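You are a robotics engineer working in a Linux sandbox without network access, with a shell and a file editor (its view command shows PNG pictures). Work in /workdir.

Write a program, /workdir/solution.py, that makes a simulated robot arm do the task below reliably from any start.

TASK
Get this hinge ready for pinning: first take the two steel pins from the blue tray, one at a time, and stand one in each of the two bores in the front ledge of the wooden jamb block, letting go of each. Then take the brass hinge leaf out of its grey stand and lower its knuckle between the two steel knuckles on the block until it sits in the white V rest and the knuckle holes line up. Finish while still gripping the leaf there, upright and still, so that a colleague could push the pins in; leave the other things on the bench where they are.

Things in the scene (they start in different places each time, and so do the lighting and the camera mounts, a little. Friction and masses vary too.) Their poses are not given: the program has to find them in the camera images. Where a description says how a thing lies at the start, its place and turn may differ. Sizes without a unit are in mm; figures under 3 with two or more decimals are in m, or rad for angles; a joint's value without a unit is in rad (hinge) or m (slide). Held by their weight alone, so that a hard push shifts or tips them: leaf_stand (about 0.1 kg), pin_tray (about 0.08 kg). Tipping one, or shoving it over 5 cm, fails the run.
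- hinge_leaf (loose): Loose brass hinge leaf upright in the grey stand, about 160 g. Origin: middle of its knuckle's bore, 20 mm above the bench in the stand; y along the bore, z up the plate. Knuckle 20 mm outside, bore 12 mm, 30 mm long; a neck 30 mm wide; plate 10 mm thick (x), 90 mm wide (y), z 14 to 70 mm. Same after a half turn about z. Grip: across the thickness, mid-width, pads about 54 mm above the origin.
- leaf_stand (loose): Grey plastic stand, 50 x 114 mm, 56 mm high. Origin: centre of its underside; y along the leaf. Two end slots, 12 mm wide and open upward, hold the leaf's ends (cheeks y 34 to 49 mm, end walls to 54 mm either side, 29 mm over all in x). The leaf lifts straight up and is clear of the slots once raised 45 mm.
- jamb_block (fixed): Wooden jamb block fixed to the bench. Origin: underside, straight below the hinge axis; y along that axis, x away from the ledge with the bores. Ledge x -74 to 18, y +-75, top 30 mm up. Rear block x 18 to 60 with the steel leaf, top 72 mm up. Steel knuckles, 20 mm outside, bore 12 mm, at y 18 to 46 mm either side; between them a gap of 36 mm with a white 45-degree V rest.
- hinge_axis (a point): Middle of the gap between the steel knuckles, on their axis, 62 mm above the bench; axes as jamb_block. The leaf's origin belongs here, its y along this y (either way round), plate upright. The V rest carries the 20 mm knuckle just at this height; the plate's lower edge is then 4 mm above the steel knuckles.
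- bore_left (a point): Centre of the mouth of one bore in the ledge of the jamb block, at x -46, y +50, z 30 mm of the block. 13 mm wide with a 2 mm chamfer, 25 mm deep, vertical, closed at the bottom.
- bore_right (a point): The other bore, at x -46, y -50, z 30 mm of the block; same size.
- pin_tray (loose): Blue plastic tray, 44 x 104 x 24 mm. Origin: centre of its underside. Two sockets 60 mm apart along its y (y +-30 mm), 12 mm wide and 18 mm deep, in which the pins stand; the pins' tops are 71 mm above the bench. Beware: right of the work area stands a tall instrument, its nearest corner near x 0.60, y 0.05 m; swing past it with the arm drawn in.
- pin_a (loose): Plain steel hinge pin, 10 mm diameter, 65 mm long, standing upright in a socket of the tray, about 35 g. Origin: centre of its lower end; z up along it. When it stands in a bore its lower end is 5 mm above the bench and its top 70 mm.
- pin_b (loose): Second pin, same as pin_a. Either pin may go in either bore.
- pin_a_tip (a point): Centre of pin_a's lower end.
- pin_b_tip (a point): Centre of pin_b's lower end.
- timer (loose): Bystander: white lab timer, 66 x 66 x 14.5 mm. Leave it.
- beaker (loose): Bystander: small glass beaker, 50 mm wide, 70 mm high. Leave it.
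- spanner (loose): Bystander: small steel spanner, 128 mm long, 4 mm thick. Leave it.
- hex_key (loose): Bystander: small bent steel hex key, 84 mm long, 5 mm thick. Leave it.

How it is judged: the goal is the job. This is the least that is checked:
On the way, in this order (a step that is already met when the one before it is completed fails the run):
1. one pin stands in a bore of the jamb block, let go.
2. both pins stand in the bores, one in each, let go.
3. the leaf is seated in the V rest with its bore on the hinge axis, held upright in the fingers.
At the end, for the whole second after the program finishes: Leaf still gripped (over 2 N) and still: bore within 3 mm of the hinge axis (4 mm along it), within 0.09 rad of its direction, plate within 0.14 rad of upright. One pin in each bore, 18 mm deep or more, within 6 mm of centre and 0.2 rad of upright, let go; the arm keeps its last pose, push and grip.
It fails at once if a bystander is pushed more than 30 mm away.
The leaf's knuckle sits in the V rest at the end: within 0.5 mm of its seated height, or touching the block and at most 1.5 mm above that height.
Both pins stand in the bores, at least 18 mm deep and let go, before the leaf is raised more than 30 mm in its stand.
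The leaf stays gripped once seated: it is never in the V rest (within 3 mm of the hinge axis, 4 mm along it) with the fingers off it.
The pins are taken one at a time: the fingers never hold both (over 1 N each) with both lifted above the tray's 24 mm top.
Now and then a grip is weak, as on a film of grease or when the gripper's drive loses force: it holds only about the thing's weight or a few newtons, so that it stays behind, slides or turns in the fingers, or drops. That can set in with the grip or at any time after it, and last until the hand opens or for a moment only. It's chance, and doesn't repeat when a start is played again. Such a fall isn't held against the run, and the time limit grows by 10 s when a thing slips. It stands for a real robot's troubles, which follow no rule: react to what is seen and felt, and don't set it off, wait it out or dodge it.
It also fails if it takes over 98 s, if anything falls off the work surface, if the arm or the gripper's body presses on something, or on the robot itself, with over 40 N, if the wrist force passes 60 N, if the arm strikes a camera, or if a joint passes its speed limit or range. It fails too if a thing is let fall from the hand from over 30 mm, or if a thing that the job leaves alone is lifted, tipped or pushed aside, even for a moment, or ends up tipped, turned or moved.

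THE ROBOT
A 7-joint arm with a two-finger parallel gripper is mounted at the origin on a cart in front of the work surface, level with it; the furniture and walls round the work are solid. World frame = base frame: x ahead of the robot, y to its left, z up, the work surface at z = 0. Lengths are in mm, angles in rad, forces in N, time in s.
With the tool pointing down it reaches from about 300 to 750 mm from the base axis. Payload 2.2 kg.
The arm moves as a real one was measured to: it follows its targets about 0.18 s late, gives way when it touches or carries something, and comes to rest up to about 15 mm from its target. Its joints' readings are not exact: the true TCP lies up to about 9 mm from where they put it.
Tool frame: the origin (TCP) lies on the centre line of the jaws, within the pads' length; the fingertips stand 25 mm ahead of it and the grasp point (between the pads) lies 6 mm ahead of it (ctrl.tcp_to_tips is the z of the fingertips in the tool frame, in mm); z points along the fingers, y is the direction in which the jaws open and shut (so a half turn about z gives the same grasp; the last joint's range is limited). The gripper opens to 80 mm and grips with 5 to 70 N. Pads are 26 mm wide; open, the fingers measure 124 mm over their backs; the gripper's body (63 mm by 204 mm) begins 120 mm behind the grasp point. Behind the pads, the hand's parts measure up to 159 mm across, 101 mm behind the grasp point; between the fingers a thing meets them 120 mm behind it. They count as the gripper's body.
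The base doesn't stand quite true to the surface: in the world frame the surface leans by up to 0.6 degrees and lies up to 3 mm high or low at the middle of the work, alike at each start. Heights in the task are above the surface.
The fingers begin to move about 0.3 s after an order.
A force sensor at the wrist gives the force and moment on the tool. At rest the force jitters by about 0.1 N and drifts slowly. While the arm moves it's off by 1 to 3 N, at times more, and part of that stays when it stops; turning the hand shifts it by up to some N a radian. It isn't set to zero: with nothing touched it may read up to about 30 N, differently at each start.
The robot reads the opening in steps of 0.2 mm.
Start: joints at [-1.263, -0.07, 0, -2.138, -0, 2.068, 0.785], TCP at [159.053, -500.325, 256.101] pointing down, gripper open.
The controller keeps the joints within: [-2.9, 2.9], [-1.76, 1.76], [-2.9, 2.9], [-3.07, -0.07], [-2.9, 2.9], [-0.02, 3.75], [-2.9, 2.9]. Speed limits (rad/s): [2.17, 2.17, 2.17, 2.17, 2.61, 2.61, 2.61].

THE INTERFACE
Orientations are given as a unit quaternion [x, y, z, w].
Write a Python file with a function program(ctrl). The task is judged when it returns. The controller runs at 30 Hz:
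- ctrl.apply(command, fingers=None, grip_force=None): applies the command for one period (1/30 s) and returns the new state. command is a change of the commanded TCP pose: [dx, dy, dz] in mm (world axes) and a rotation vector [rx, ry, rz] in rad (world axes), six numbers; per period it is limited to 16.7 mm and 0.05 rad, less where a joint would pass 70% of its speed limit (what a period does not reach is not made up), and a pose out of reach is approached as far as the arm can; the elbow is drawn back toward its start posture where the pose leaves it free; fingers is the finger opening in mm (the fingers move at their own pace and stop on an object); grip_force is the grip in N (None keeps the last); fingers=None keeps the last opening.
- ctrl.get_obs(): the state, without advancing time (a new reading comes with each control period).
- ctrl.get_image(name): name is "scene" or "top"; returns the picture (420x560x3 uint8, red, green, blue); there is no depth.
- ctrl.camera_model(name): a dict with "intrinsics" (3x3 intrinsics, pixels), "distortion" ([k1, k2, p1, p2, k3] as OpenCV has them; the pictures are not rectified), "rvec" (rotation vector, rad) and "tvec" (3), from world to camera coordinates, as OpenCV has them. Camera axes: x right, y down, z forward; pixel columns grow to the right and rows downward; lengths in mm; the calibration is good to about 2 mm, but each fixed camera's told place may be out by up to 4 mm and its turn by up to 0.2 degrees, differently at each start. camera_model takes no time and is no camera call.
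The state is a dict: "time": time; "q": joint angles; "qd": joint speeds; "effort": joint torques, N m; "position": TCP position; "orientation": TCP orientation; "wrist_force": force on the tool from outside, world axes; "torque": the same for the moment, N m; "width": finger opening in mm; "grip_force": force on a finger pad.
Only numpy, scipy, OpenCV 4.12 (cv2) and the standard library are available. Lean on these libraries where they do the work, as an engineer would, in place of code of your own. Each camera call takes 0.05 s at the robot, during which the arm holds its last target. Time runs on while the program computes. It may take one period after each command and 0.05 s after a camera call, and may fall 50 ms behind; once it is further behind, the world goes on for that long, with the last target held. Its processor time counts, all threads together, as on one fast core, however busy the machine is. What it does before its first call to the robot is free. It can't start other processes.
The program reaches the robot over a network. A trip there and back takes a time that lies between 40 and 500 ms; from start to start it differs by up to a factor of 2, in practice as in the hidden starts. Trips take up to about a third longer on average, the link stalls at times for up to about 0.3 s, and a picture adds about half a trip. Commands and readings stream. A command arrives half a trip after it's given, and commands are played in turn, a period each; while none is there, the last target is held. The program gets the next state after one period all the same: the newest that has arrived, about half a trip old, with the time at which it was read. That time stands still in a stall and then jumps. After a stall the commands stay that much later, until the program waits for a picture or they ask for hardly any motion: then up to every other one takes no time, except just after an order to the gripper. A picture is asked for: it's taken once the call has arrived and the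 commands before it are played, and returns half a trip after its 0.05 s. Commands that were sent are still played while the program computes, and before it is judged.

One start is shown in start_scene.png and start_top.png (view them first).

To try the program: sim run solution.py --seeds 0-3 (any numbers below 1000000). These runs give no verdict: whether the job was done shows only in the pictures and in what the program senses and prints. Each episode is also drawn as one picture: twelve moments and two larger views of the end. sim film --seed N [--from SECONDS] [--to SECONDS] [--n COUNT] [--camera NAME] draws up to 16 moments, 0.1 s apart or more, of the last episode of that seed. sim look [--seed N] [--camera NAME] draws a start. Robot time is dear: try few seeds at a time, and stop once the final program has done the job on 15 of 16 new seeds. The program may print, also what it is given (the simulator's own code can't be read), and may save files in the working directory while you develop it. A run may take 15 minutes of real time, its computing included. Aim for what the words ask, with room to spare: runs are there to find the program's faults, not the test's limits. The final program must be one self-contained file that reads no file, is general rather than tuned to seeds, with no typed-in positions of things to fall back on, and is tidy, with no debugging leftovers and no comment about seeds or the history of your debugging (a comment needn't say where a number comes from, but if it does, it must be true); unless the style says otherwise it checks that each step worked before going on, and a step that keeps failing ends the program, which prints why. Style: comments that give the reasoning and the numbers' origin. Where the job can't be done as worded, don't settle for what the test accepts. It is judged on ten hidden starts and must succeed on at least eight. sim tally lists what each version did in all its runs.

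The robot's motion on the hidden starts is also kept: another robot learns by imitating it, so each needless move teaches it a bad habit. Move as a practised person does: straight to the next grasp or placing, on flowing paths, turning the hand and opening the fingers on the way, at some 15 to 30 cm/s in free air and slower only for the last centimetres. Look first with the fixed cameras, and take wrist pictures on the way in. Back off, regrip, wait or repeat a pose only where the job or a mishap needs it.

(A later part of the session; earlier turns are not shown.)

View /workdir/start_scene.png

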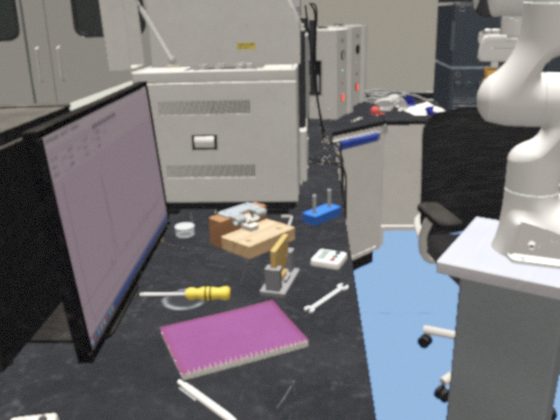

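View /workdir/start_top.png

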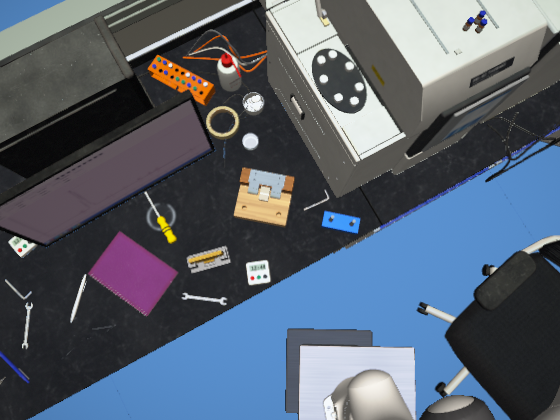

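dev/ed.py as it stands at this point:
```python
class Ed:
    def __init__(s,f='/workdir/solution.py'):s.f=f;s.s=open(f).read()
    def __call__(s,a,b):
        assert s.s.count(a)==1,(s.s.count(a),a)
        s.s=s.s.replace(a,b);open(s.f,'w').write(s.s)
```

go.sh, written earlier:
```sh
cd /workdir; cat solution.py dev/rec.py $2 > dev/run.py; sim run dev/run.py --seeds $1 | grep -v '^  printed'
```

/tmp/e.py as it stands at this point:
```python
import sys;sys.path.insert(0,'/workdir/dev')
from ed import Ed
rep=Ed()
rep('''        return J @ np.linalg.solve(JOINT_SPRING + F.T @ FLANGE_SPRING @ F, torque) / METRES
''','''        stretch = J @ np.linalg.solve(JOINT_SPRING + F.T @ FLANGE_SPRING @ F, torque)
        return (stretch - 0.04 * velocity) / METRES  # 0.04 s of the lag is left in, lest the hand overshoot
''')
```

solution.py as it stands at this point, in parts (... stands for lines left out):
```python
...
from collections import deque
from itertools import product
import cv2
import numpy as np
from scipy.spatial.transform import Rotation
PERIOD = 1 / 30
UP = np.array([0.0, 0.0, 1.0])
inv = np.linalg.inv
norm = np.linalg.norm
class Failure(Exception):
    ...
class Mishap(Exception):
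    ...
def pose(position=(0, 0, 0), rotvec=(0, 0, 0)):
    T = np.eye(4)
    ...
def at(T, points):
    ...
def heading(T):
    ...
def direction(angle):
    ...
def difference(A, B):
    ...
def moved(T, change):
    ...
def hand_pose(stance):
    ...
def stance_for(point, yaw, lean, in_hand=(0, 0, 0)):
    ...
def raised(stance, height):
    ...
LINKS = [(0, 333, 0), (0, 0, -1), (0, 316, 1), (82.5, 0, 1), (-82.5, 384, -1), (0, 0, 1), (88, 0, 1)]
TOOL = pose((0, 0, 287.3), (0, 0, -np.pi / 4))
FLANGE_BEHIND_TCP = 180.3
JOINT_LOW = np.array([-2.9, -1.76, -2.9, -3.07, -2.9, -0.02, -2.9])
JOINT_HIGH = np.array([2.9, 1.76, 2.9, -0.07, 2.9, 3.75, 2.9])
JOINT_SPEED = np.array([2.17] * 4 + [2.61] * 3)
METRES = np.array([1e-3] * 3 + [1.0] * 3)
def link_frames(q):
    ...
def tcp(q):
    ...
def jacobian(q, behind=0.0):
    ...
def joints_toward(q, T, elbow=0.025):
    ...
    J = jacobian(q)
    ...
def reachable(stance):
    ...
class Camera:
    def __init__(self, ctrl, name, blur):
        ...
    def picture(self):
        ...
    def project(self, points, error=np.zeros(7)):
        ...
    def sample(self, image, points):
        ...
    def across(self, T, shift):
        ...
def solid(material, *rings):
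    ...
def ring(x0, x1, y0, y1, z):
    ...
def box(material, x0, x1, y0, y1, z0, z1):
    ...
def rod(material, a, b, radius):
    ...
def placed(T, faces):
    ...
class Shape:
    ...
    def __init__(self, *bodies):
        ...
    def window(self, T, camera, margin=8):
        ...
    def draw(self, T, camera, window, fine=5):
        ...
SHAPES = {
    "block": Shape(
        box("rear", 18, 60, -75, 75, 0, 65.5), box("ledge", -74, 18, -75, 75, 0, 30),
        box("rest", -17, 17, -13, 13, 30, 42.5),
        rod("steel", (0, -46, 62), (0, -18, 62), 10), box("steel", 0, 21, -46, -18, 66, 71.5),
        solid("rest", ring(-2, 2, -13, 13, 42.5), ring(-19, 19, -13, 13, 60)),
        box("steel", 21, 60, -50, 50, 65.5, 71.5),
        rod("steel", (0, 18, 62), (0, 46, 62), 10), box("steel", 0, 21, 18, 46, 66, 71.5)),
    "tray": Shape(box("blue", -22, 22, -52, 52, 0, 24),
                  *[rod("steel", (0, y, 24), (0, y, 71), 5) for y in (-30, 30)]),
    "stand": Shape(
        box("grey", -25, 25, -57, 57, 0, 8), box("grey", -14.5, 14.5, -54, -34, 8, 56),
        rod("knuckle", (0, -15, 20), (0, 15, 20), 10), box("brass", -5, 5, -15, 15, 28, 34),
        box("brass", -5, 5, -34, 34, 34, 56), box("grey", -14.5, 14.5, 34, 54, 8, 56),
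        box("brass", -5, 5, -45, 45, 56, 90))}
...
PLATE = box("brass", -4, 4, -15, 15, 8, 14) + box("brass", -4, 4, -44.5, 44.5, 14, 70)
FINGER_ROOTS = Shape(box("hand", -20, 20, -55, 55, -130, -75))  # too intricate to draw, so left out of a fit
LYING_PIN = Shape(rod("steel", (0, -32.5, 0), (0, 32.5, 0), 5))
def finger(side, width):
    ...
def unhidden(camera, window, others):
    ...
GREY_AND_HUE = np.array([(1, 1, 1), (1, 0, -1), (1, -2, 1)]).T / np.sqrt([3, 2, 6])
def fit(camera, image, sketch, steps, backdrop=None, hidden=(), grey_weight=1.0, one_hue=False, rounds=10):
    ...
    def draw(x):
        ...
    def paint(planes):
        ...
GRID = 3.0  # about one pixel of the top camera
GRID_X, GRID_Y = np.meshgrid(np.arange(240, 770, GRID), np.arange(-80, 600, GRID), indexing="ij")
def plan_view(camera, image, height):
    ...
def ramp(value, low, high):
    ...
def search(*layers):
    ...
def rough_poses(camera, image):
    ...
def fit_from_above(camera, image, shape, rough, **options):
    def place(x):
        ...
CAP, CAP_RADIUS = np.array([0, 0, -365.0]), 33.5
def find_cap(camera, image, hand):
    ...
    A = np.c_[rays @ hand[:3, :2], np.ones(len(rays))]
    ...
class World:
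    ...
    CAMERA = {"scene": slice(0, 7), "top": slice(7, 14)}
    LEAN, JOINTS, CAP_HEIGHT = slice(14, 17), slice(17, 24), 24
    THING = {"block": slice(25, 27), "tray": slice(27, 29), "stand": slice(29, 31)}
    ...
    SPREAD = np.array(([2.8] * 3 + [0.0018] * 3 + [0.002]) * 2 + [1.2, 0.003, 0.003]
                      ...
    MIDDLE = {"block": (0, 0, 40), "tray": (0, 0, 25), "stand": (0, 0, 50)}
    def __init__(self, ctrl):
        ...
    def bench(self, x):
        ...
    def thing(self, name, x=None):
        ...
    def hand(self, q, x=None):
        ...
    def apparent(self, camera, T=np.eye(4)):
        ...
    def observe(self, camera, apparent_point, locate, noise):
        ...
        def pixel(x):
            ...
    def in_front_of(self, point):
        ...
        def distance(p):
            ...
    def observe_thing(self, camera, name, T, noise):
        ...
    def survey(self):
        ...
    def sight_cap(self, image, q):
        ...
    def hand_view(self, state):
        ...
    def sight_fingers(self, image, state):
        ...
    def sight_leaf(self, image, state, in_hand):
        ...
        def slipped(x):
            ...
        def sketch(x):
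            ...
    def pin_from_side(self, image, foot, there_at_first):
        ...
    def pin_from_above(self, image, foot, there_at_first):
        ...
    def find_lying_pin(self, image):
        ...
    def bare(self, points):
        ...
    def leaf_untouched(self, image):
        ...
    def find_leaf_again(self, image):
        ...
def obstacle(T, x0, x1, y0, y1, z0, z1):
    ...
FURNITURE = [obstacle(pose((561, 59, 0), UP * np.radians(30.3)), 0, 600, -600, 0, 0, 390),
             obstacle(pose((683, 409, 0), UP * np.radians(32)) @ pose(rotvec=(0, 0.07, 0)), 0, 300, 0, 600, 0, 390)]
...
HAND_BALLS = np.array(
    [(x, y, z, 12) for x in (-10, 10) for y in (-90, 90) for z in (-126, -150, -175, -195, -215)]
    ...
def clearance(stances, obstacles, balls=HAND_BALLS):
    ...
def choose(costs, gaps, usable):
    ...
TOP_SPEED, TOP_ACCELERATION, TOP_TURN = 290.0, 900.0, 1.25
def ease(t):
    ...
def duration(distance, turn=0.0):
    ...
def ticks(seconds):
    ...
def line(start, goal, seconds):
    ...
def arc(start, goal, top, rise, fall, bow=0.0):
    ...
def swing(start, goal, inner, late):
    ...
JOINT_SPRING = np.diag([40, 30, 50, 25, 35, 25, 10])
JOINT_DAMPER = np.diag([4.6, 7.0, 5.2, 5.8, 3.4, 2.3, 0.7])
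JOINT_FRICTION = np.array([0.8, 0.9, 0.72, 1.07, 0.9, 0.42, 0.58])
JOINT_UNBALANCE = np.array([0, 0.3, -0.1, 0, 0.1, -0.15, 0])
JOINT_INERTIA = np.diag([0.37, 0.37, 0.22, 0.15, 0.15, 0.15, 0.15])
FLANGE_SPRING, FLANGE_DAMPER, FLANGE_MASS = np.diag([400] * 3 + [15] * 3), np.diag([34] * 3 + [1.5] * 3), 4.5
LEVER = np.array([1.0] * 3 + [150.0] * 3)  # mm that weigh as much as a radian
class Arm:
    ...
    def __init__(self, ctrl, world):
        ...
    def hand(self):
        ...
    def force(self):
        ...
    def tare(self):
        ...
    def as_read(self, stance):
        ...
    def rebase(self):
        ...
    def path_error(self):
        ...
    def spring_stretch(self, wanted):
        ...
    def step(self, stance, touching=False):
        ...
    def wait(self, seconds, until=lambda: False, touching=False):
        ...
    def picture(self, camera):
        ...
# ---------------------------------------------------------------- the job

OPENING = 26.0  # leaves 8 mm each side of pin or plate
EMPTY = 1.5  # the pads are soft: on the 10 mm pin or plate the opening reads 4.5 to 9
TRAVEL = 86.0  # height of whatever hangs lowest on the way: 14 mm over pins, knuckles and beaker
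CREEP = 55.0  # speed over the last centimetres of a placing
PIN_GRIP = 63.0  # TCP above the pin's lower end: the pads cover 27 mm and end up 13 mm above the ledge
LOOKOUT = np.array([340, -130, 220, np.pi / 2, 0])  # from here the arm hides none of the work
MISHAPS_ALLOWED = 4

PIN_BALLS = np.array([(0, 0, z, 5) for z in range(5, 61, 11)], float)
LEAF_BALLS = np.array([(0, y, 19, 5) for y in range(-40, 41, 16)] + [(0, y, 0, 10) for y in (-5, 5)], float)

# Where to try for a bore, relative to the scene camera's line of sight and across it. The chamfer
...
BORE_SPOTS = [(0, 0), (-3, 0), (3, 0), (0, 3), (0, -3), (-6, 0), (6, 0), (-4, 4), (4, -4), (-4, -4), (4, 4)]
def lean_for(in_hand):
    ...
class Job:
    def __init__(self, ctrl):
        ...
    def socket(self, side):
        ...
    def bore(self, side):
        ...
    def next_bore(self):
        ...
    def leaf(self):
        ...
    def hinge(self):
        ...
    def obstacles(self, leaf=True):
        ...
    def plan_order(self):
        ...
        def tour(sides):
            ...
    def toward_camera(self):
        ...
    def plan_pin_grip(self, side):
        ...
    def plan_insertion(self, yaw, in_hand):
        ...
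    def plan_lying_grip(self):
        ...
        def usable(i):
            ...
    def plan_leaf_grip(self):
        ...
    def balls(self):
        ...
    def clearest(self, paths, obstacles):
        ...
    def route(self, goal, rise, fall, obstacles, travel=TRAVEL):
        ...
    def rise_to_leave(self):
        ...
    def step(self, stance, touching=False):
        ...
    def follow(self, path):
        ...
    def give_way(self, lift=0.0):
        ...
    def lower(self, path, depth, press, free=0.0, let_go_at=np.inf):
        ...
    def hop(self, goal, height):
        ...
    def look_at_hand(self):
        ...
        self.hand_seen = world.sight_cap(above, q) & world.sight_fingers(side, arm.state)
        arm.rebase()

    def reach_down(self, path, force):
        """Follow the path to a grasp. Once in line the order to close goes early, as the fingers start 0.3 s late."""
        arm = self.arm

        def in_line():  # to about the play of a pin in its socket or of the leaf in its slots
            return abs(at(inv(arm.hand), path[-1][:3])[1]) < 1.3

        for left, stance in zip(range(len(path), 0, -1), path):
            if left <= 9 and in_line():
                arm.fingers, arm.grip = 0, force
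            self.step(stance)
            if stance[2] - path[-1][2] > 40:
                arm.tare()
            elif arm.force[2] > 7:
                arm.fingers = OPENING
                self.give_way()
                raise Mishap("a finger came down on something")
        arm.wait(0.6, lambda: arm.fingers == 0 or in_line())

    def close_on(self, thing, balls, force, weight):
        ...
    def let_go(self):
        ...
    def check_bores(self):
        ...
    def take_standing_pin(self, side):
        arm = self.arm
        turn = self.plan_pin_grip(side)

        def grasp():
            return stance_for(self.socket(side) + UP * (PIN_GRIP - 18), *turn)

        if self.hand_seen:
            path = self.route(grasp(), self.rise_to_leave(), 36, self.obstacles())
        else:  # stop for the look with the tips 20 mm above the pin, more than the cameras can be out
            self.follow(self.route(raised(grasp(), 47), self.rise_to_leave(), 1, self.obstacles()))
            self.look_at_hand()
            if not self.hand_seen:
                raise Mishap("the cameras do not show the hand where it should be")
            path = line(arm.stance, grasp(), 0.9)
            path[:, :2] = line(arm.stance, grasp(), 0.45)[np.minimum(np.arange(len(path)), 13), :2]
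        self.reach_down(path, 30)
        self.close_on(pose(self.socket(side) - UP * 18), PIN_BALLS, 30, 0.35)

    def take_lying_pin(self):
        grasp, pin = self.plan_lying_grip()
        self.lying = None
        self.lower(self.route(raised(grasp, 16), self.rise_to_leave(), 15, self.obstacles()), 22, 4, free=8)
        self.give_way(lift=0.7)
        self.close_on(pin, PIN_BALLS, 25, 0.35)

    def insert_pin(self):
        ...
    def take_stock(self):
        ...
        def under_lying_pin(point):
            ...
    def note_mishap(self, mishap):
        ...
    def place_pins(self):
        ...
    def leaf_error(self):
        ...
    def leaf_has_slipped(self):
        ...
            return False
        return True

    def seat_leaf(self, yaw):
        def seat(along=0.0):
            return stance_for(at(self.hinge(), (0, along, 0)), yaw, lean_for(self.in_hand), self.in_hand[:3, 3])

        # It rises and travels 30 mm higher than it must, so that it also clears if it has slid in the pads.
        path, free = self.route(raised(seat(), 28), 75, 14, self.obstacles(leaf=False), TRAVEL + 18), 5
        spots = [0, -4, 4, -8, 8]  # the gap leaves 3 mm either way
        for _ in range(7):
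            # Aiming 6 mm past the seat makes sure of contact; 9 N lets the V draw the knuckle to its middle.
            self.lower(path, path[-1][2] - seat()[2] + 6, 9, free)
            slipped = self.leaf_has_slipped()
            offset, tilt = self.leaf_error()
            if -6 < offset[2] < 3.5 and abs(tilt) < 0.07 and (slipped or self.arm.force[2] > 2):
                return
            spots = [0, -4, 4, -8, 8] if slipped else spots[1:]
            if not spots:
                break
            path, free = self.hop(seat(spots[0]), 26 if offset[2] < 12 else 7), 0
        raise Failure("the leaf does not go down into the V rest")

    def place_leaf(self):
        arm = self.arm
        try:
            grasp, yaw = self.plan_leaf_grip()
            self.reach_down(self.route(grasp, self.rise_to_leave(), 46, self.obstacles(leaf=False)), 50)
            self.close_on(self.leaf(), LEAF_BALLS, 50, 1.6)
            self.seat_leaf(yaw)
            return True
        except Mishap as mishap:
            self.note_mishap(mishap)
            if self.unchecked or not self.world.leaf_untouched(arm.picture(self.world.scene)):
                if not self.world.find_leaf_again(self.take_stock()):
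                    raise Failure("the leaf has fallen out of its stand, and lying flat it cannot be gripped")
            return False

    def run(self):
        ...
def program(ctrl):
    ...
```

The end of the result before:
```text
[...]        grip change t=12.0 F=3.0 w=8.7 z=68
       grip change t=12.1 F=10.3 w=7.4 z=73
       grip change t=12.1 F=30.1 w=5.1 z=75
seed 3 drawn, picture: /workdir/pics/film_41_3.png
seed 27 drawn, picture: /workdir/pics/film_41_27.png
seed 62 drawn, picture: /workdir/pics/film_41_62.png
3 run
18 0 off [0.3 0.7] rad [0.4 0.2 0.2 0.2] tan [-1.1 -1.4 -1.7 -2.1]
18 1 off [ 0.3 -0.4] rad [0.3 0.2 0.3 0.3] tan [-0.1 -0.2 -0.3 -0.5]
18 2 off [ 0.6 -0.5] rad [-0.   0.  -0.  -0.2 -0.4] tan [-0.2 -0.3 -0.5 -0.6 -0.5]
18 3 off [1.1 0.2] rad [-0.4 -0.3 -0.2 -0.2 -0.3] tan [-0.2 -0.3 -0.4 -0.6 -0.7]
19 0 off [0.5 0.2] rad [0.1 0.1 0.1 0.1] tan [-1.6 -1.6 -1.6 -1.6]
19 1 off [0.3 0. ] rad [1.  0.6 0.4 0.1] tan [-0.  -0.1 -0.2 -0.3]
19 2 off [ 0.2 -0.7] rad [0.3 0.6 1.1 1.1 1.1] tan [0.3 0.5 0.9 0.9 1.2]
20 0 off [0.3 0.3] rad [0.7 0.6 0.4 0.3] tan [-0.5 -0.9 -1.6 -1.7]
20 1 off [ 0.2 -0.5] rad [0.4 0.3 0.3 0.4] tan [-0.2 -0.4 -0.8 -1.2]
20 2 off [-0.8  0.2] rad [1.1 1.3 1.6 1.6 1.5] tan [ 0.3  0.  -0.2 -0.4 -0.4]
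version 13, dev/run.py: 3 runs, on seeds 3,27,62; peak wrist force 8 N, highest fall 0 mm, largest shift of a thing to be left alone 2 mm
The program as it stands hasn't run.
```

```bash
cd /workdir && python3 - <<'EOF'
import pickle,glob,numpy as np
for f in sorted(glob.glob('data/r0*.pkl')):
    L=pickle.load(open(f,'rb'))['log']
    try:g=np.array([(l['time'],l['grip_force'],l['width'],l['fing']==0,l['hand'][2,3]) for l in L])
    except Exception as e:print(f,e);continue
    on=(g[:,3]>0)&(g[:,2]<10.6);idx=np.flatnonzero(on);segs=np.split(idx,np.flatnonzero(np.diff(idx)>1)+1);o=[]
    for s in segs:
        if len(s)<8:continue
        F=g[s[4:],1];o.append('[%.0f..%.1f end %.1f w %.1f-%.1f]'%(F.max(),F.min(),F[-1],g[s[4:],2].min(),g[s[4:],2].max()))
    print(f,*o)
EOF
```

```text
data/r000.pkl [30..30.0 end 30.0 w 6.8-6.8]
data/r001.pkl [30..30.0 end 30.0 w 6.8-6.8] [30..30.0 end 30.0 w 6.8-6.8] [40..40.0 end 40.0 w 8.0-8.2]
data/r002.pkl [30..30.0 end 30.0 w 6.8-6.8] [30..30.0 end 30.0 w 6.8-6.8] [40..40.0 end 40.0 w 8.0-8.2]
data/r003.pkl [30..30.0 end 30.0 w 6.8-6.8] [30..30.0 end 30.0 w 6.8-6.8] [40..40.0 end 40.0 w 8.0-8.2]
data/r004.pkl [30..30.0 end 30.0 w 6.8-6.8] [30..30.0 end 30.0 w 6.8-7.0] [50..50.0 end 50.0 w 7.9-7.9]
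data/r005.pkl [30..30.0 end 30.0 w 6.8-6.8] [30..30.0 end 30.0 w 6.8-6.8] [51..22.8 end 50.0 w 7.9-8.9]
data/r006.pkl [30..30.0 end 30.0 w 7.0-7.0] [30..30.0 end 30.0 w 7.0-7.0] [50..50.0 end 50.0 w 7.9-8.0]
data/r007.pkl [30..30.0 end 30.0 w 6.8-6.8] [30..30.0 end 30.0 w 6.8-6.8] [50..49.9 end 50.0 w 7.9-8.0]
data/r008.pkl [30..2.7 end 30.0 w 4.6-8.7] [30..30.0 end 30.0 w 5.3-5.3] [50..50.0 end 50.0 w 7.9-7.9]
data/r009.pkl [30..30.0 end 30.0 w 6.8-6.8] [30..30.0 end 30.0 w 6.8-6.8] [50..50.0 end 50.0 w 7.9-7.9]
data/r010.pkl [30..30.0 end 30.0 w 6.8-6.8] [30..0.0 end 0.0 w 7.0-10.4] [0..0.0 end 0.0 w 0.5-0.9]
data/r011.pkl [30..30.0 end 30.0 w 6.8-6.8] [30..0.5 end 0.5 w 7.0-9.7] [0..0.0 end 0.0 w 0.5-0.9] [25..25.0 end 25.0 w 6.2-6.2] [50..50.0 end 50.0 w 7.9-7.9]
data/r012.pkl [30..30.0 end 30.0 w 7.0-7.0] [30..30.0 end 30.0 w 7.0-7.0] [50..50.0 end 50.0 w 7.9-8.0]
data/r013.pkl [30..30.0 end 30.0 w 6.8-6.8] [30..30.0 end 30.0 w 7.0-7.0] [50..50.0 end 50.0 w 7.9-7.9]
data/r014.pkl [30..30.0 end 30.0 w 6.8-6.8] [30..30.0 end 30.0 w 6.8-6.8] [50..50.0 end 50.0 w 7.9-7.9]
data/r015.pkl [30..30.0 end 30.0 w 6.8-6.8] [30..4.1 end 4.1 w 6.2-8.4] [50..50.0 end 50.0 w 7.9-7.9]
data/r016.pkl [30..0.5 end 0.5 w 7.0-9.7] [0..0.0 end 0.0 w 0.5-0.9] [30..30.0 end 30.0 w 7.0-7.0] [30..30.0 end 30.0 w 7.0-7.0] [50..5.9 end 5.9 w 7.9-9.7] [0..0.0 end 0.0 w 0.5-0.7] [50..50.0 end 50.0 w 7.9-8.0]
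data/r017.pkl [30..0.0 end 0.0 w 7.0-10.4] [0..0.0 end 0.0 w 0.5-0.5] [30..30.0 end 30.0 w 7.0-7.0] [30..2.7 end 30.0 w 5.3-8.9] [50..0.0 end 0.0 w 7.9-10.4] [0..0.0 end 0.0 w 0.5-1.2] [50..50.0 end 50.0 w 7.9-7.9]
data/r018.pkl [30..30.0 end 30.0 w 6.8-6.8] [30..2.7 end 30.0 w 5.0-8.7] [50..50.0 end 50.0 w 7.9-7.9]
data/r019.pkl [30..30.0 end 30.0 w 6.8-6.8] [30..30.0 end 30.0 w 6.8-6.8] [50..50.0 end 50.0 w 7.9-8.0]
data/r020.pkl [30..3.3 end 3.3 w 5.8-8.6] [30..30.0 end 30.0 w 5.1-5.1] [50..50.0 end 50.0 w 7.9-7.9]
```

```bash
cd /workdir && cat > /tmp/e.py <<'EOF'
import sys;sys.path.insert(0,'/workdir/dev')
from ed import Ed
rep=Ed()
rep('''LOOKOUT = np''','''PIN_FORCE, LEAF_FORCE = 30.0, 65.0  # the leaf, when gripped off its middle, must not turn in the pads
PIN_WEIGHT, LEAF_WEIGHT = 0.35, 1.6
LOOKOUT = np''')
rep('''        self.reach_down(path, 30)
        self.close_on(pose(self.socket(side) - UP * 18), PIN_BALLS, 30, 0.35)''','''        self.reach_down(path, PIN_FORCE)
        self.close_on(pose(self.socket(side) - UP * 18), PIN_BALLS, PIN_FORCE, PIN_WEIGHT)''')
rep('''self.close_on(pin, PIN_BALLS, 25, 0.35)''','''self.close_on(pin, PIN_BALLS, 0.8 * PIN_FORCE, PIN_WEIGHT)  # less, as only the pads' corners bear''')
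rep('''46, self.obstacles(leaf=False)), 50)
            self.close_on(self.leaf(), LEAF_BALLS, 50, 1.6)''','''46, self.obstacles(leaf=False)), LEAF_FORCE)
            self.close_on(self.leaf(), LEAF_BALLS, LEAF_FORCE, LEAF_WEIGHT)''')
rep('''        # It rises and travels 30 mm higher than it must, so that it also clears if it has slid in the pads.''',
'''        # It rises and travels some 30 mm higher than it must, so as to clear even if it slides in the pads.''')
rep('''    def place_leaf(self):
''','''    def place_leaf(self):
        """True once the leaf is seated; False if a mishap has left it in its stand for another try."""
''')
rep('''        """Follow the path to a grasp. Once in line the order to close goes early, as the fingers start 0.3 s late."""''',
'''        """Follow the path to a grasp. Once in line, order the grip early: the fingers start 0.3 s late."""''')
rep('''        def in_line():  # to about''','''        def in_line():  # to within about''')
EOF
python3 /tmp/e.py; awk 'length>116{print FILENAME":"NR": "length}' solution.py; python3 -m pyflakes solution.py 2>&1 | head; grep -n -i 'seed\|debug\|todo' solution.py; grep -n '#' solution.py | wc -l; sim run solution.py --seeds 100-103
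```

```text
solution.py:955: 117
81
seed 100: ran (32.3 s, 0.53 s of it while the program computed)
  peaks (forces smoothed over 0.04 s; joint_speed as a share of its limit): {'wrist_N': 7.28, 'joint_speed': 0.56}
  printed:
    Mishap: it slipped out of the fingers
    Mishap: it slipped out of the fingers
    Done: both pins stand in their bores and the leaf is held in the V rest.
seed 101: ran (23.9 s, 0.62 s of it while the program computed)
  peaks (forces smoothed over 0.04 s; joint_speed as a share of its limit): {'wrist_N': 5.77, 'joint_speed': 0.47}
  printed:
    Done: both pins stand in their bores and the leaf is held in the V rest.
seed 102: ran (22.91 s, 0.41 s of it while the program computed)
  peaks (forces smoothed over 0.04 s; joint_speed as a share of its limit): {'wrist_N': 7.47, 'joint_speed': 0.57}
  printed:
    Done: both pins stand in their bores and the leaf is held in the V rest.
seed 103: ran (22.93 s, 0.68 s of it while the program computed)
  peaks (forces smoothed over 0.04 s; joint_speed as a share of its limit): {'wrist_N': 6.87, 'joint_speed': 0.5}
  printed:
    Done: both pins stand in their bores and the leaf is held in the V rest.
seed 100 drawn, picture: /workdir/pics/film_45_100.png
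seed 101 drawn, picture: /workdir/pics/film_45_101.png
seed 102 drawn, picture: /workdir/pics/film_45_102.png
seed 103 drawn, picture: /workdir/pics/film_45_103.png
4 run
```

View /workdir/pics/film_45_100.png

```bash
cd /workdir && sim tally | tail -2; cat > dev/ends.py <<'EOF'
import sys,glob,cv2,numpy as np
o=[]
for s in sys.argv[1:]:
    f=sorted(glob.glob('pics/film_*_%s.png'%s),key=lambda f:int(f.split('_')[1]))[-1];im=cv2.imread(f)
    a=cv2.resize(im[815:1005,750:1000],None,fx=2.6,fy=2.6,interpolation=cv2.INTER_CUBIC);cv2.putText(a,s,(8,28),0,1,(0,255,255),2);o.append(a)
while len(o)%2:o.append(o[0]*0)
cv2.imwrite('pics/ends.png',np.vstack([np.hstack(o[i:i+2]) for i in range(0,len(o),2)]))
EOF
python3 dev/ends.py 100 101 102 103
```

View /workdir/pics/ends.png

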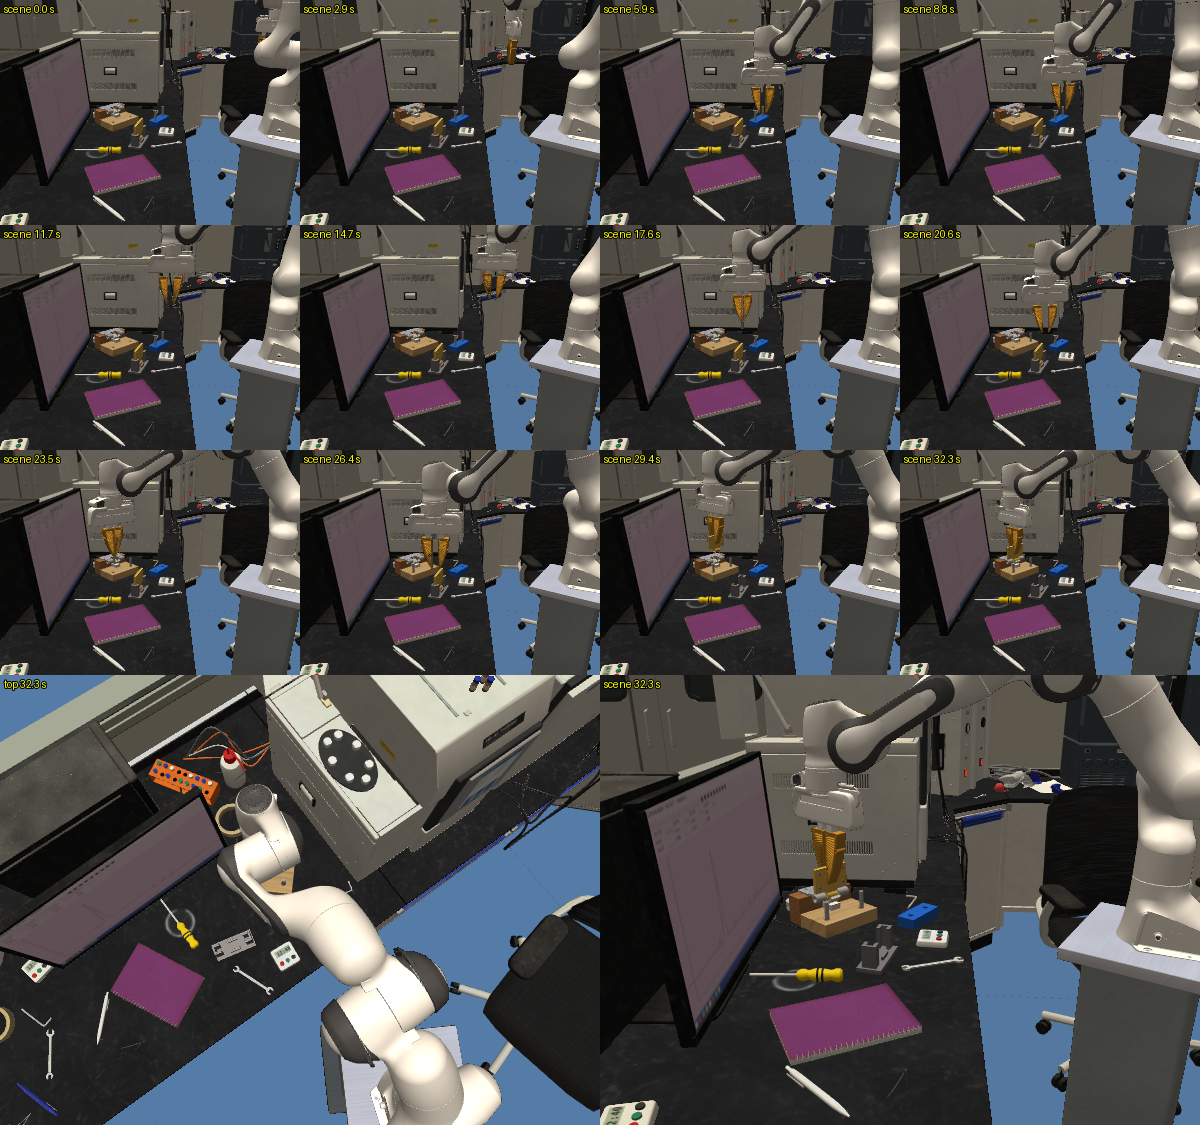

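```text
version 13, dev/run.py: 3 runs, on seeds 3,27,62; peak wrist force 8 N, highest fall 0 mm, largest shift of a thing to be left alone 2 mm
version 14, solution.py as it stands: 4 runs, on seeds 100-103; peak wrist force 8 N, highest fall 0 mm, largest shift of a thing to be left alone 2 mm
```

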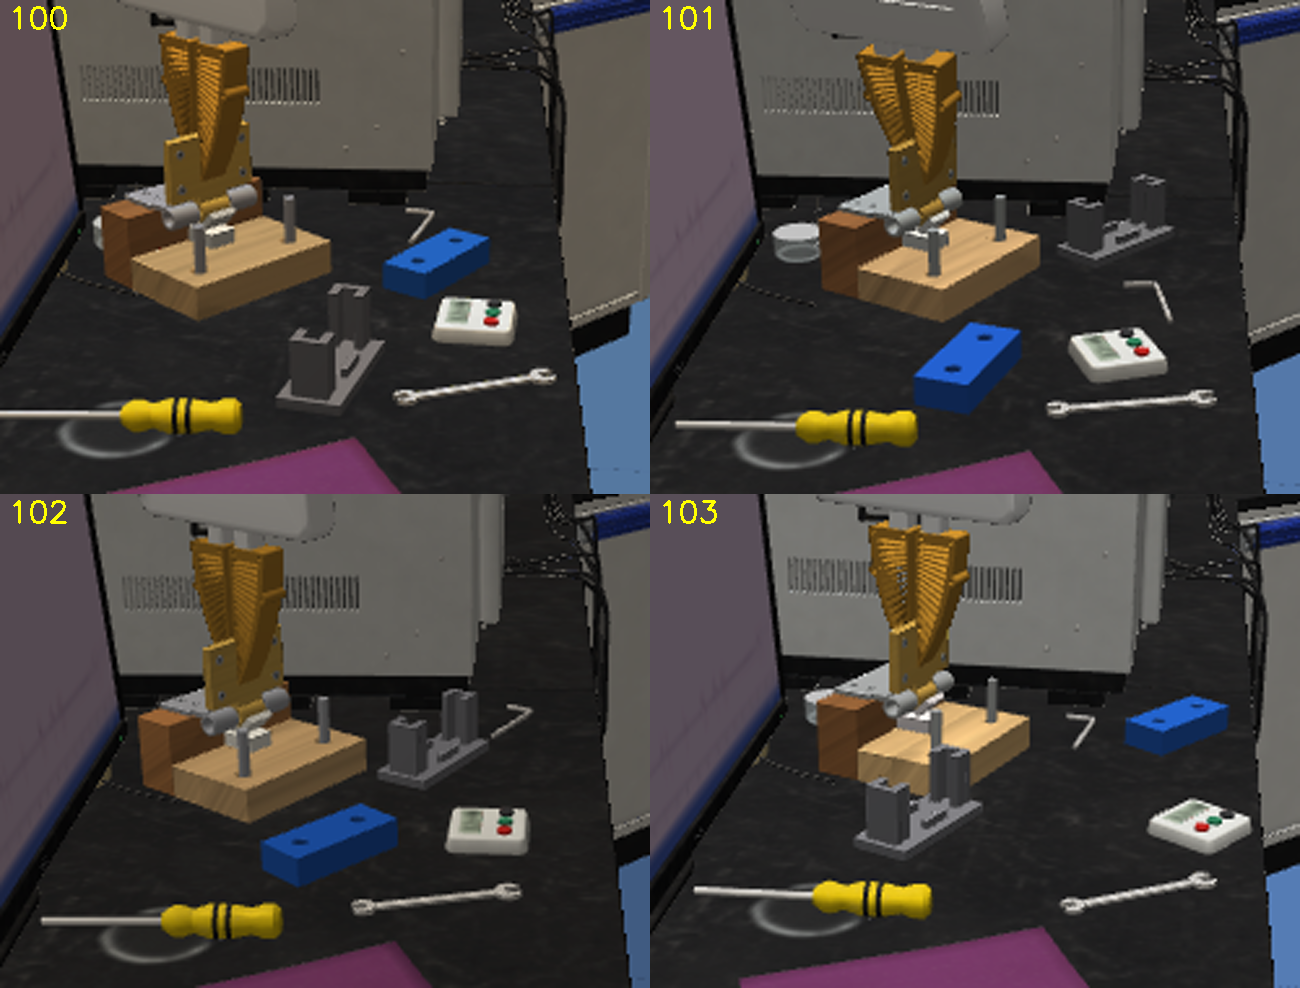

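```bash
cd /workdir && sim film --seed 100 --from 5.8 --to 11.0 --n 16 --camera scene
```

```text
picture: /workdir/pics/part_0_100.png
```

View /workdir/pics/part_0_100.png

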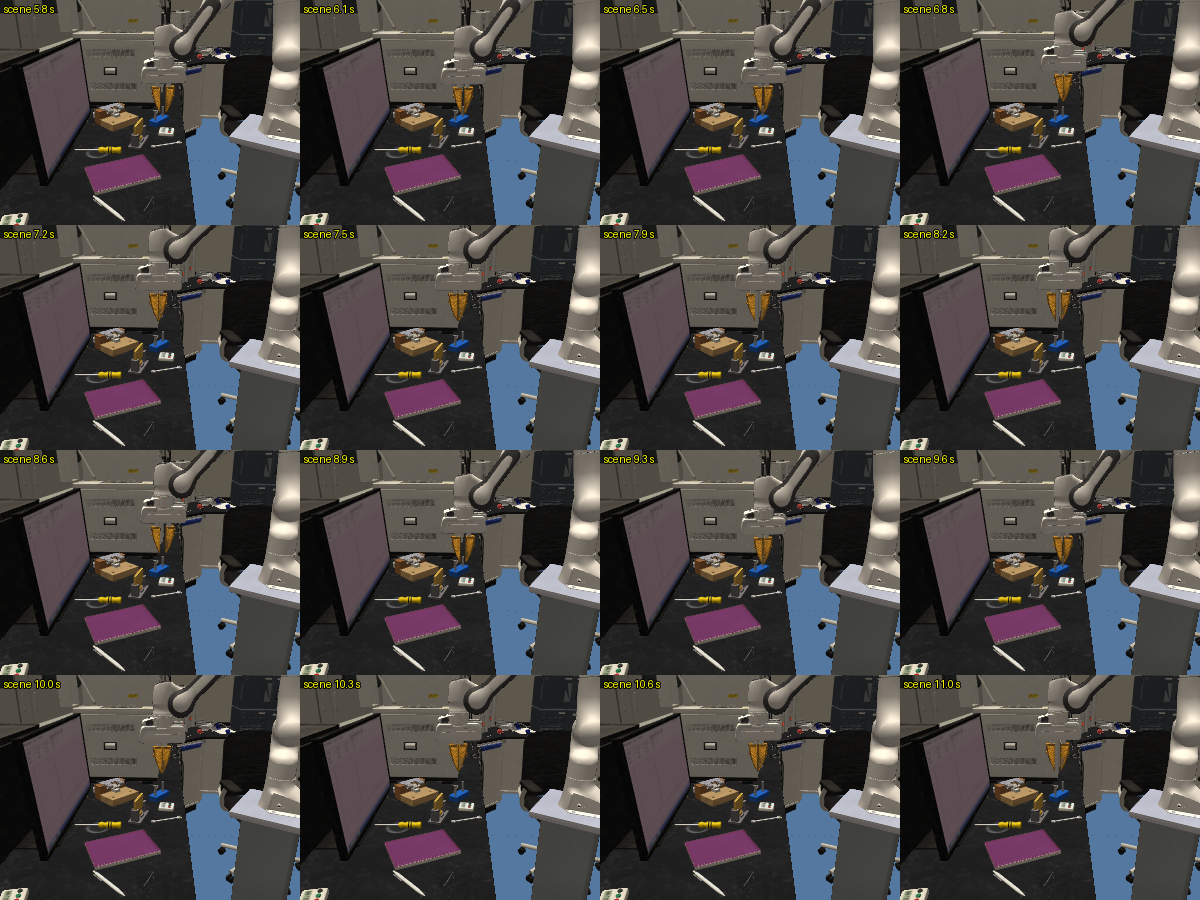

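```bash
cd /workdir && bash dev/go.sh 100
```

```text
seed 100: ran (21.99 s, 0.58 s of it while the program computed)
  peaks (forces smoothed over 0.04 s; joint_speed as a share of its limit): {'wrist_N': 8.37, 'joint_speed': 0.56}
    4.6 look True [ 1.19 -0.6   1.94]
    6.3 closed [-0.62 -0.24 62.18] [464.17 171.38  69.     2.2    0.  ] 7.011000000000001
    8.9 lower short 1.1 xy [-0.28 -0.19] F [ 0.06 -0.66 -0.59] maxF 1.8
    11.2 closed [-0.29 -0.35 61.55] [466.44 231.34  69.     2.2    0.  ] 5.643000000000001
    14.1 lower short 1.2 xy [-0.41  0.15] F [ 0.82 -0.46  0.11] maxF 1.1
    16.6 closed [ 0.53 -0.47 56.34] [423.23 419.93  77.     1.87   0.  ] 8.037
    20.4 lower short 5.8 xy [1.46 0.3 ] F [-1.35 -0.78  7.37] maxF 7.4
    20.4 sight_leaf [-1.32 -0.7  -1.9 ]
    20.4 leaf_error [ 1.46  0.76 -0.3 ] -0.002
    20.4 leaf_error [ 1.46  0.76 -0.3 ] -0.002
    Done: both pins stand in their bores and the leaf is held in the V rest.
    data/r021.pkl
       grip change t=7.1 F=17.7 w=6.3 z=147
       grip change t=7.2 F=14.9 w=6.7 z=151
       grip change t=12.8 F=22.3 w=5.8 z=144
       grip change t=12.8 F=9.7 w=7.4 z=143
       grip change t=12.8 F=6.1 w=8.0 z=140
       grip change t=13.6 F=30.0 w=5.5 z=88
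       grip change t=17.0 F=65.0 w=7.5 z=76
seed 100 drawn, picture: /workdir/pics/film_46_100.png
1 run
```

```bash
cd /workdir && sim run solution.py --seeds 104-107 | grep -v 'printed\|drawn'; python3 dev/ends.py 104 105 106 107
```

View /workdir/pics/ends.png

```text
seed 104: ran (21.72 s, 0.72 s of it while the program computed)
  peaks (forces smoothed over 0.04 s; joint_speed as a share of its limit): {'wrist_N': 8.54, 'joint_speed': 0.51}
    Done: both pins stand in their bores and the leaf is held in the V rest.
seed 105: ran (24.36 s, 0.58 s of it while the program computed)
  peaks (forces smoothed over 0.04 s; joint_speed as a share of its limit): {'wrist_N': 5.49, 'joint_speed': 0.53}
    Done: both pins stand in their bores and the leaf is held in the V rest.
seed 106: ran (23.13 s, 0.56 s of it while the program computed)
  peaks (forces smoothed over 0.04 s; joint_speed as a share of its limit): {'wrist_N': 9.41, 'joint_speed': 0.49}
    Done: both pins stand in their bores and the leaf is held in the V rest.
seed 107: ran (26.74 s, 0.52 s of it while the program computed)
  peaks (forces smoothed over 0.04 s; joint_speed as a share of its limit): {'wrist_N': 6.97, 'joint_speed': 0.41}
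    Mishap: it slipped out of the fingers
    Done: both pins stand in their bores and the leaf is held in the V rest.
4 run
```

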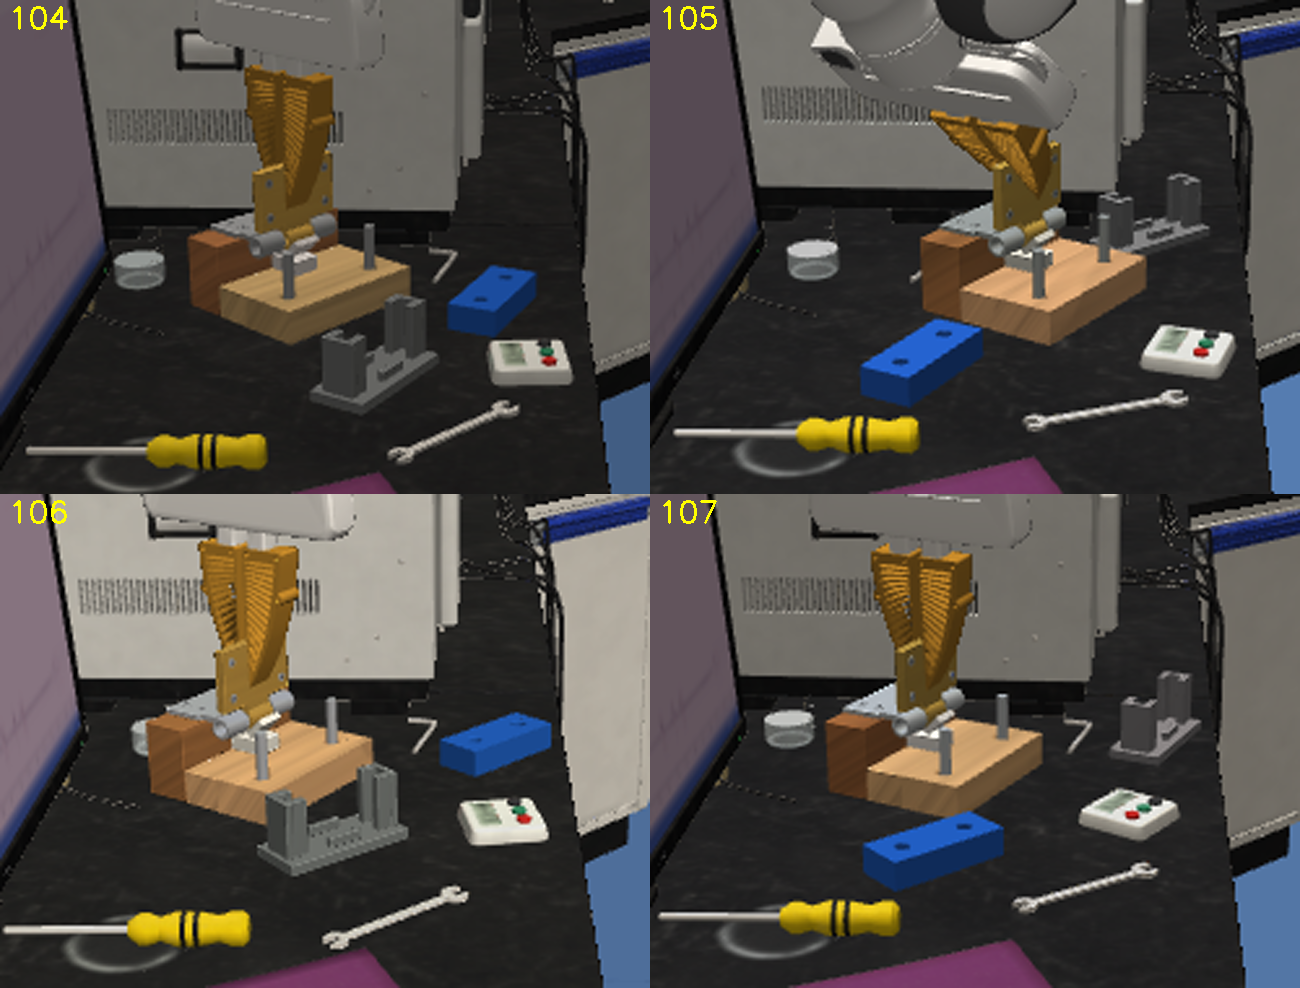

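```bash
cd /workdir && sim run solution.py --seeds 108-111 | grep -v 'printed\|drawn'; python3 dev/ends.py 108 109 110 111
```

View /workdir/pics/ends.png

```text
seed 108: ran (23.58 s, 0.56 s of it while the program computed)
  peaks (forces smoothed over 0.04 s; joint_speed as a share of its limit): {'wrist_N': 7.27, 'joint_speed': 0.47}
    Done: both pins stand in their bores and the leaf is held in the V rest.
seed 109: ran (22.23 s, 0.53 s of it while the program computed)
  peaks (forces smoothed over 0.04 s; joint_speed as a share of its limit): {'wrist_N': 7.2, 'joint_speed': 0.47}
    Done: both pins stand in their bores and the leaf is held in the V rest.
seed 110: ran (22.95 s, 0.65 s of it while the program computed)
  peaks (forces smoothed over 0.04 s; joint_speed as a share of its limit): {'wrist_N': 9.98, 'joint_speed': 0.45}
    Done: both pins stand in their bores and the leaf is held in the V rest.
seed 111: ran (23.2 s, 0.65 s of it while the program computed)
  peaks (forces smoothed over 0.04 s; joint_speed as a share of its limit): {'wrist_N': 7.92, 'joint_speed': 0.35}
    Done: both pins stand in their bores and the leaf is held in the V rest.
4 run
```

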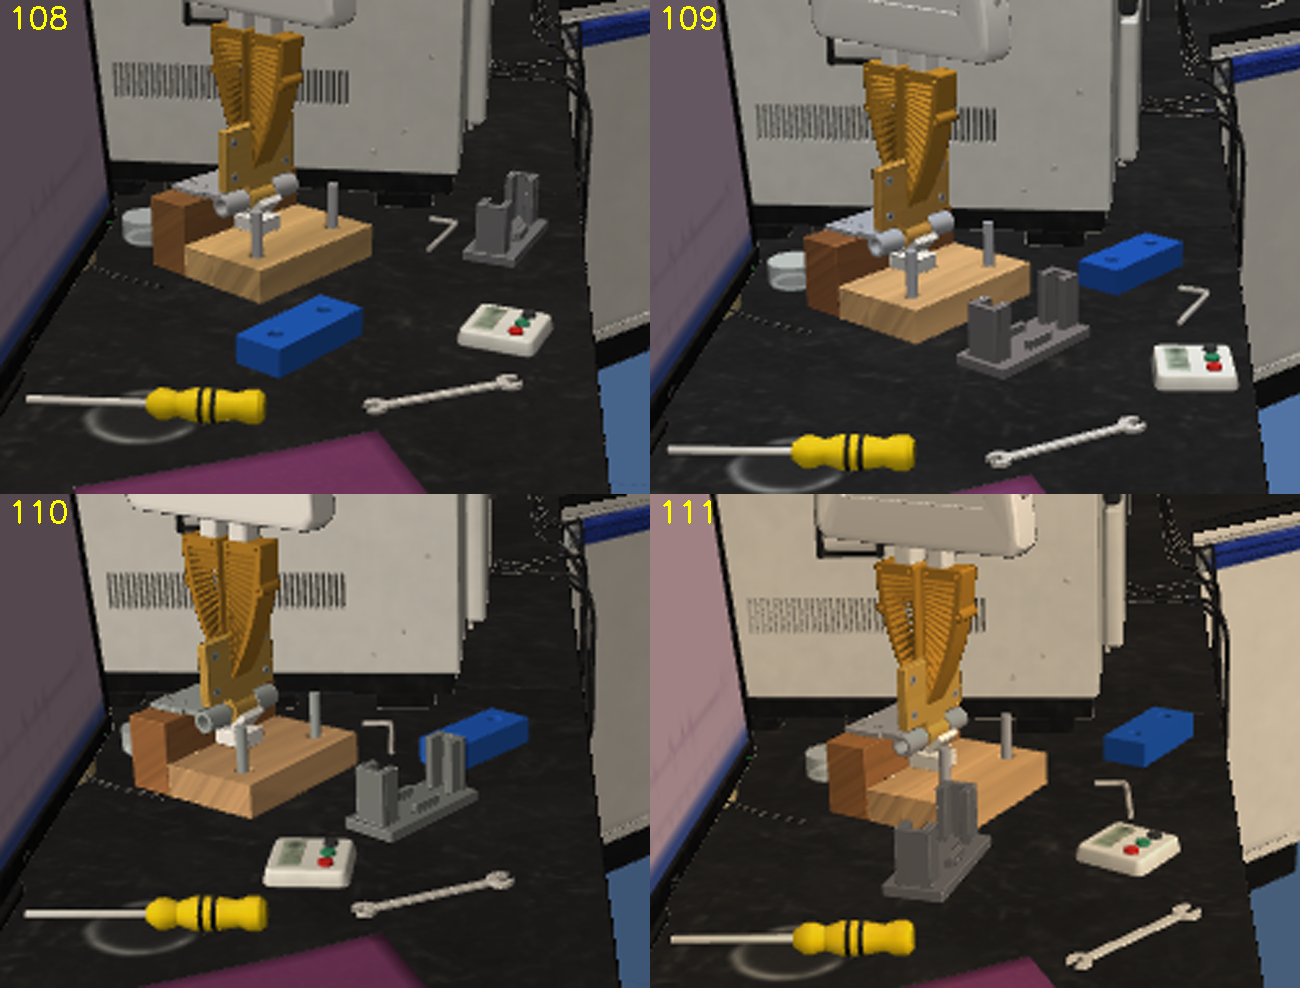

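```bash
cd /workdir && sim run solution.py --seeds 112-115 | grep -v 'printed\|drawn'; python3 dev/ends.py 112 113 114 115; sim tally | tail -6
```

View /workdir/pics/ends.png

```text
seed 112: ran (23.92 s, 0.57 s of it while the program computed)
  peaks (forces smoothed over 0.04 s; joint_speed as a share of its limit): {'wrist_N': 8.85, 'joint_speed': 0.46}
    Done: both pins stand in their bores and the leaf is held in the V rest.
seed 113: ran (25.07 s, 0.53 s of it while the program computed)
  peaks (forces smoothed over 0.04 s; joint_speed as a share of its limit): {'wrist_N': 7.38, 'joint_speed': 0.52}
    Done: both pins stand in their bores and the leaf is held in the V rest.
seed 114: ran (25.41 s, 0.6 s of it while the program computed)
  peaks (forces smoothed over 0.04 s; joint_speed as a share of its limit): {'wrist_N': 8.19, 'joint_speed': 0.49}
    Mishap: it slipped out of the fingers
    Done: both pins stand in their bores and the leaf is held in the V rest.
seed 115: ran (26.26 s, 0.69 s of it while the program computed)
  peaks (forces smoothed over 0.04 s; joint_speed as a share of its limit): {'wrist_N': 6.78, 'joint_speed': 0.36}
    Mishap: it slipped out of the fingers
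    Done: both pins stand in their bores and the leaf is held in the V rest.
4 run
version 10, dev/run.py: 2 runs, on seeds 22,24; peak wrist force 9 N, highest fall 52 mm, largest shift of a thing to be left alone 3 mm
version 11, dev/run.py: 4 runs, on seeds 12,18,49,79; peak wrist force 9 N, highest fall 0 mm, largest shift of a thing to be left alone 3 mm
version 12, dev/run.py: 2 runs, on seeds 38,74; peak wrist force 10 N, highest fall 10 mm, largest shift of a thing to be left alone 3 mm
version 13, dev/run.py: 3 runs, on seeds 3,27,62; peak wrist force 8 N, highest fall 0 mm, largest shift of a thing to be left alone 2 mm
version 14, solution.py as it stands: 16 runs, on seeds 100-115; peak wrist force 10 N, highest fall 0 mm, largest shift of a thing to be left alone 2 mm
version 15, dev/run.py: 1 runs, on seeds 100; peak wrist force 8 N, highest fall 2 mm, largest shift of a thing to be left alone 1 mm
```

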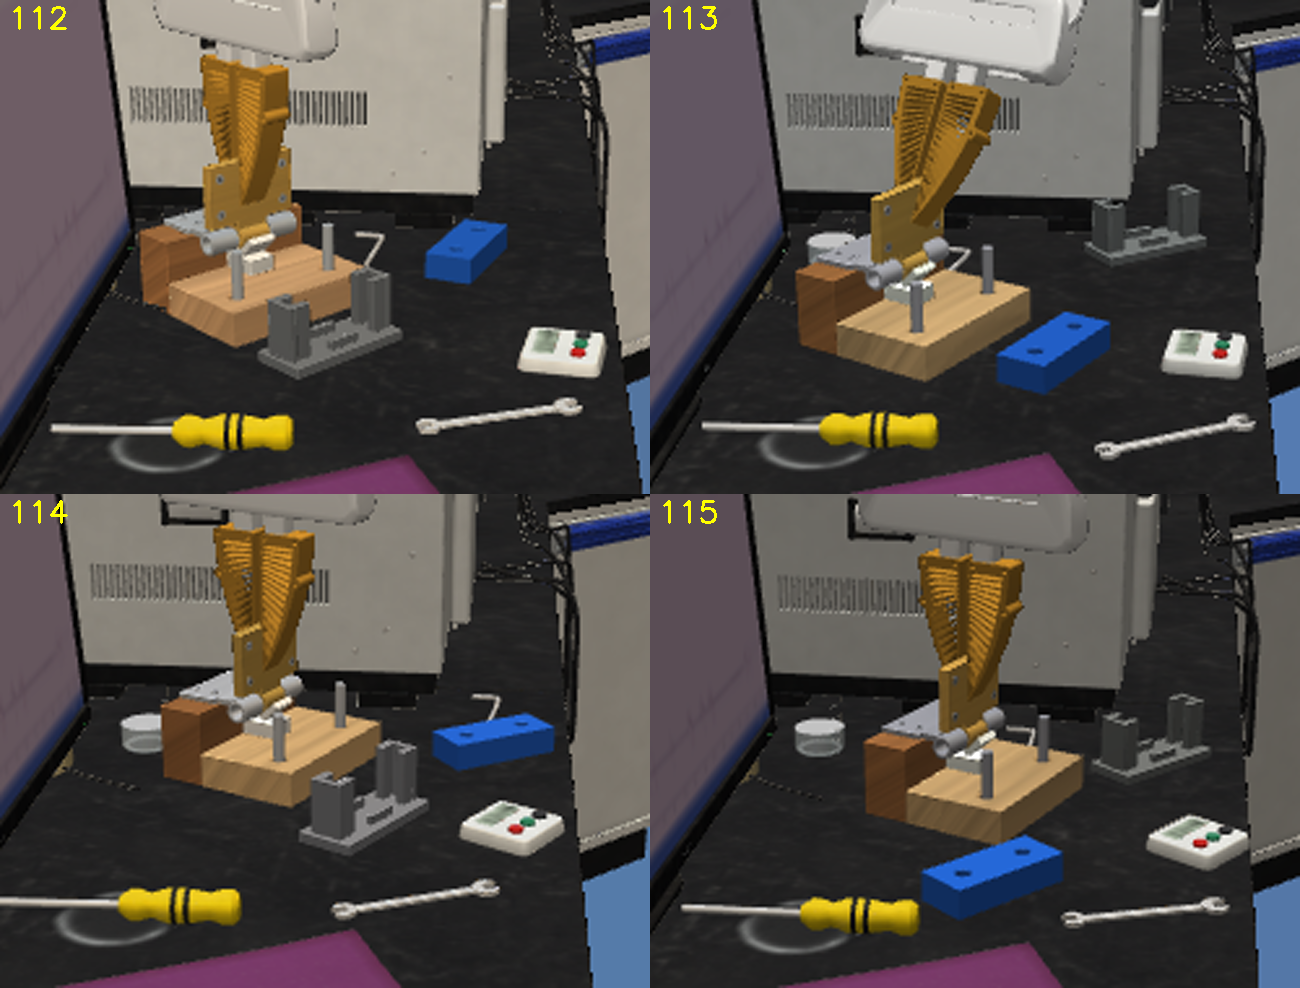

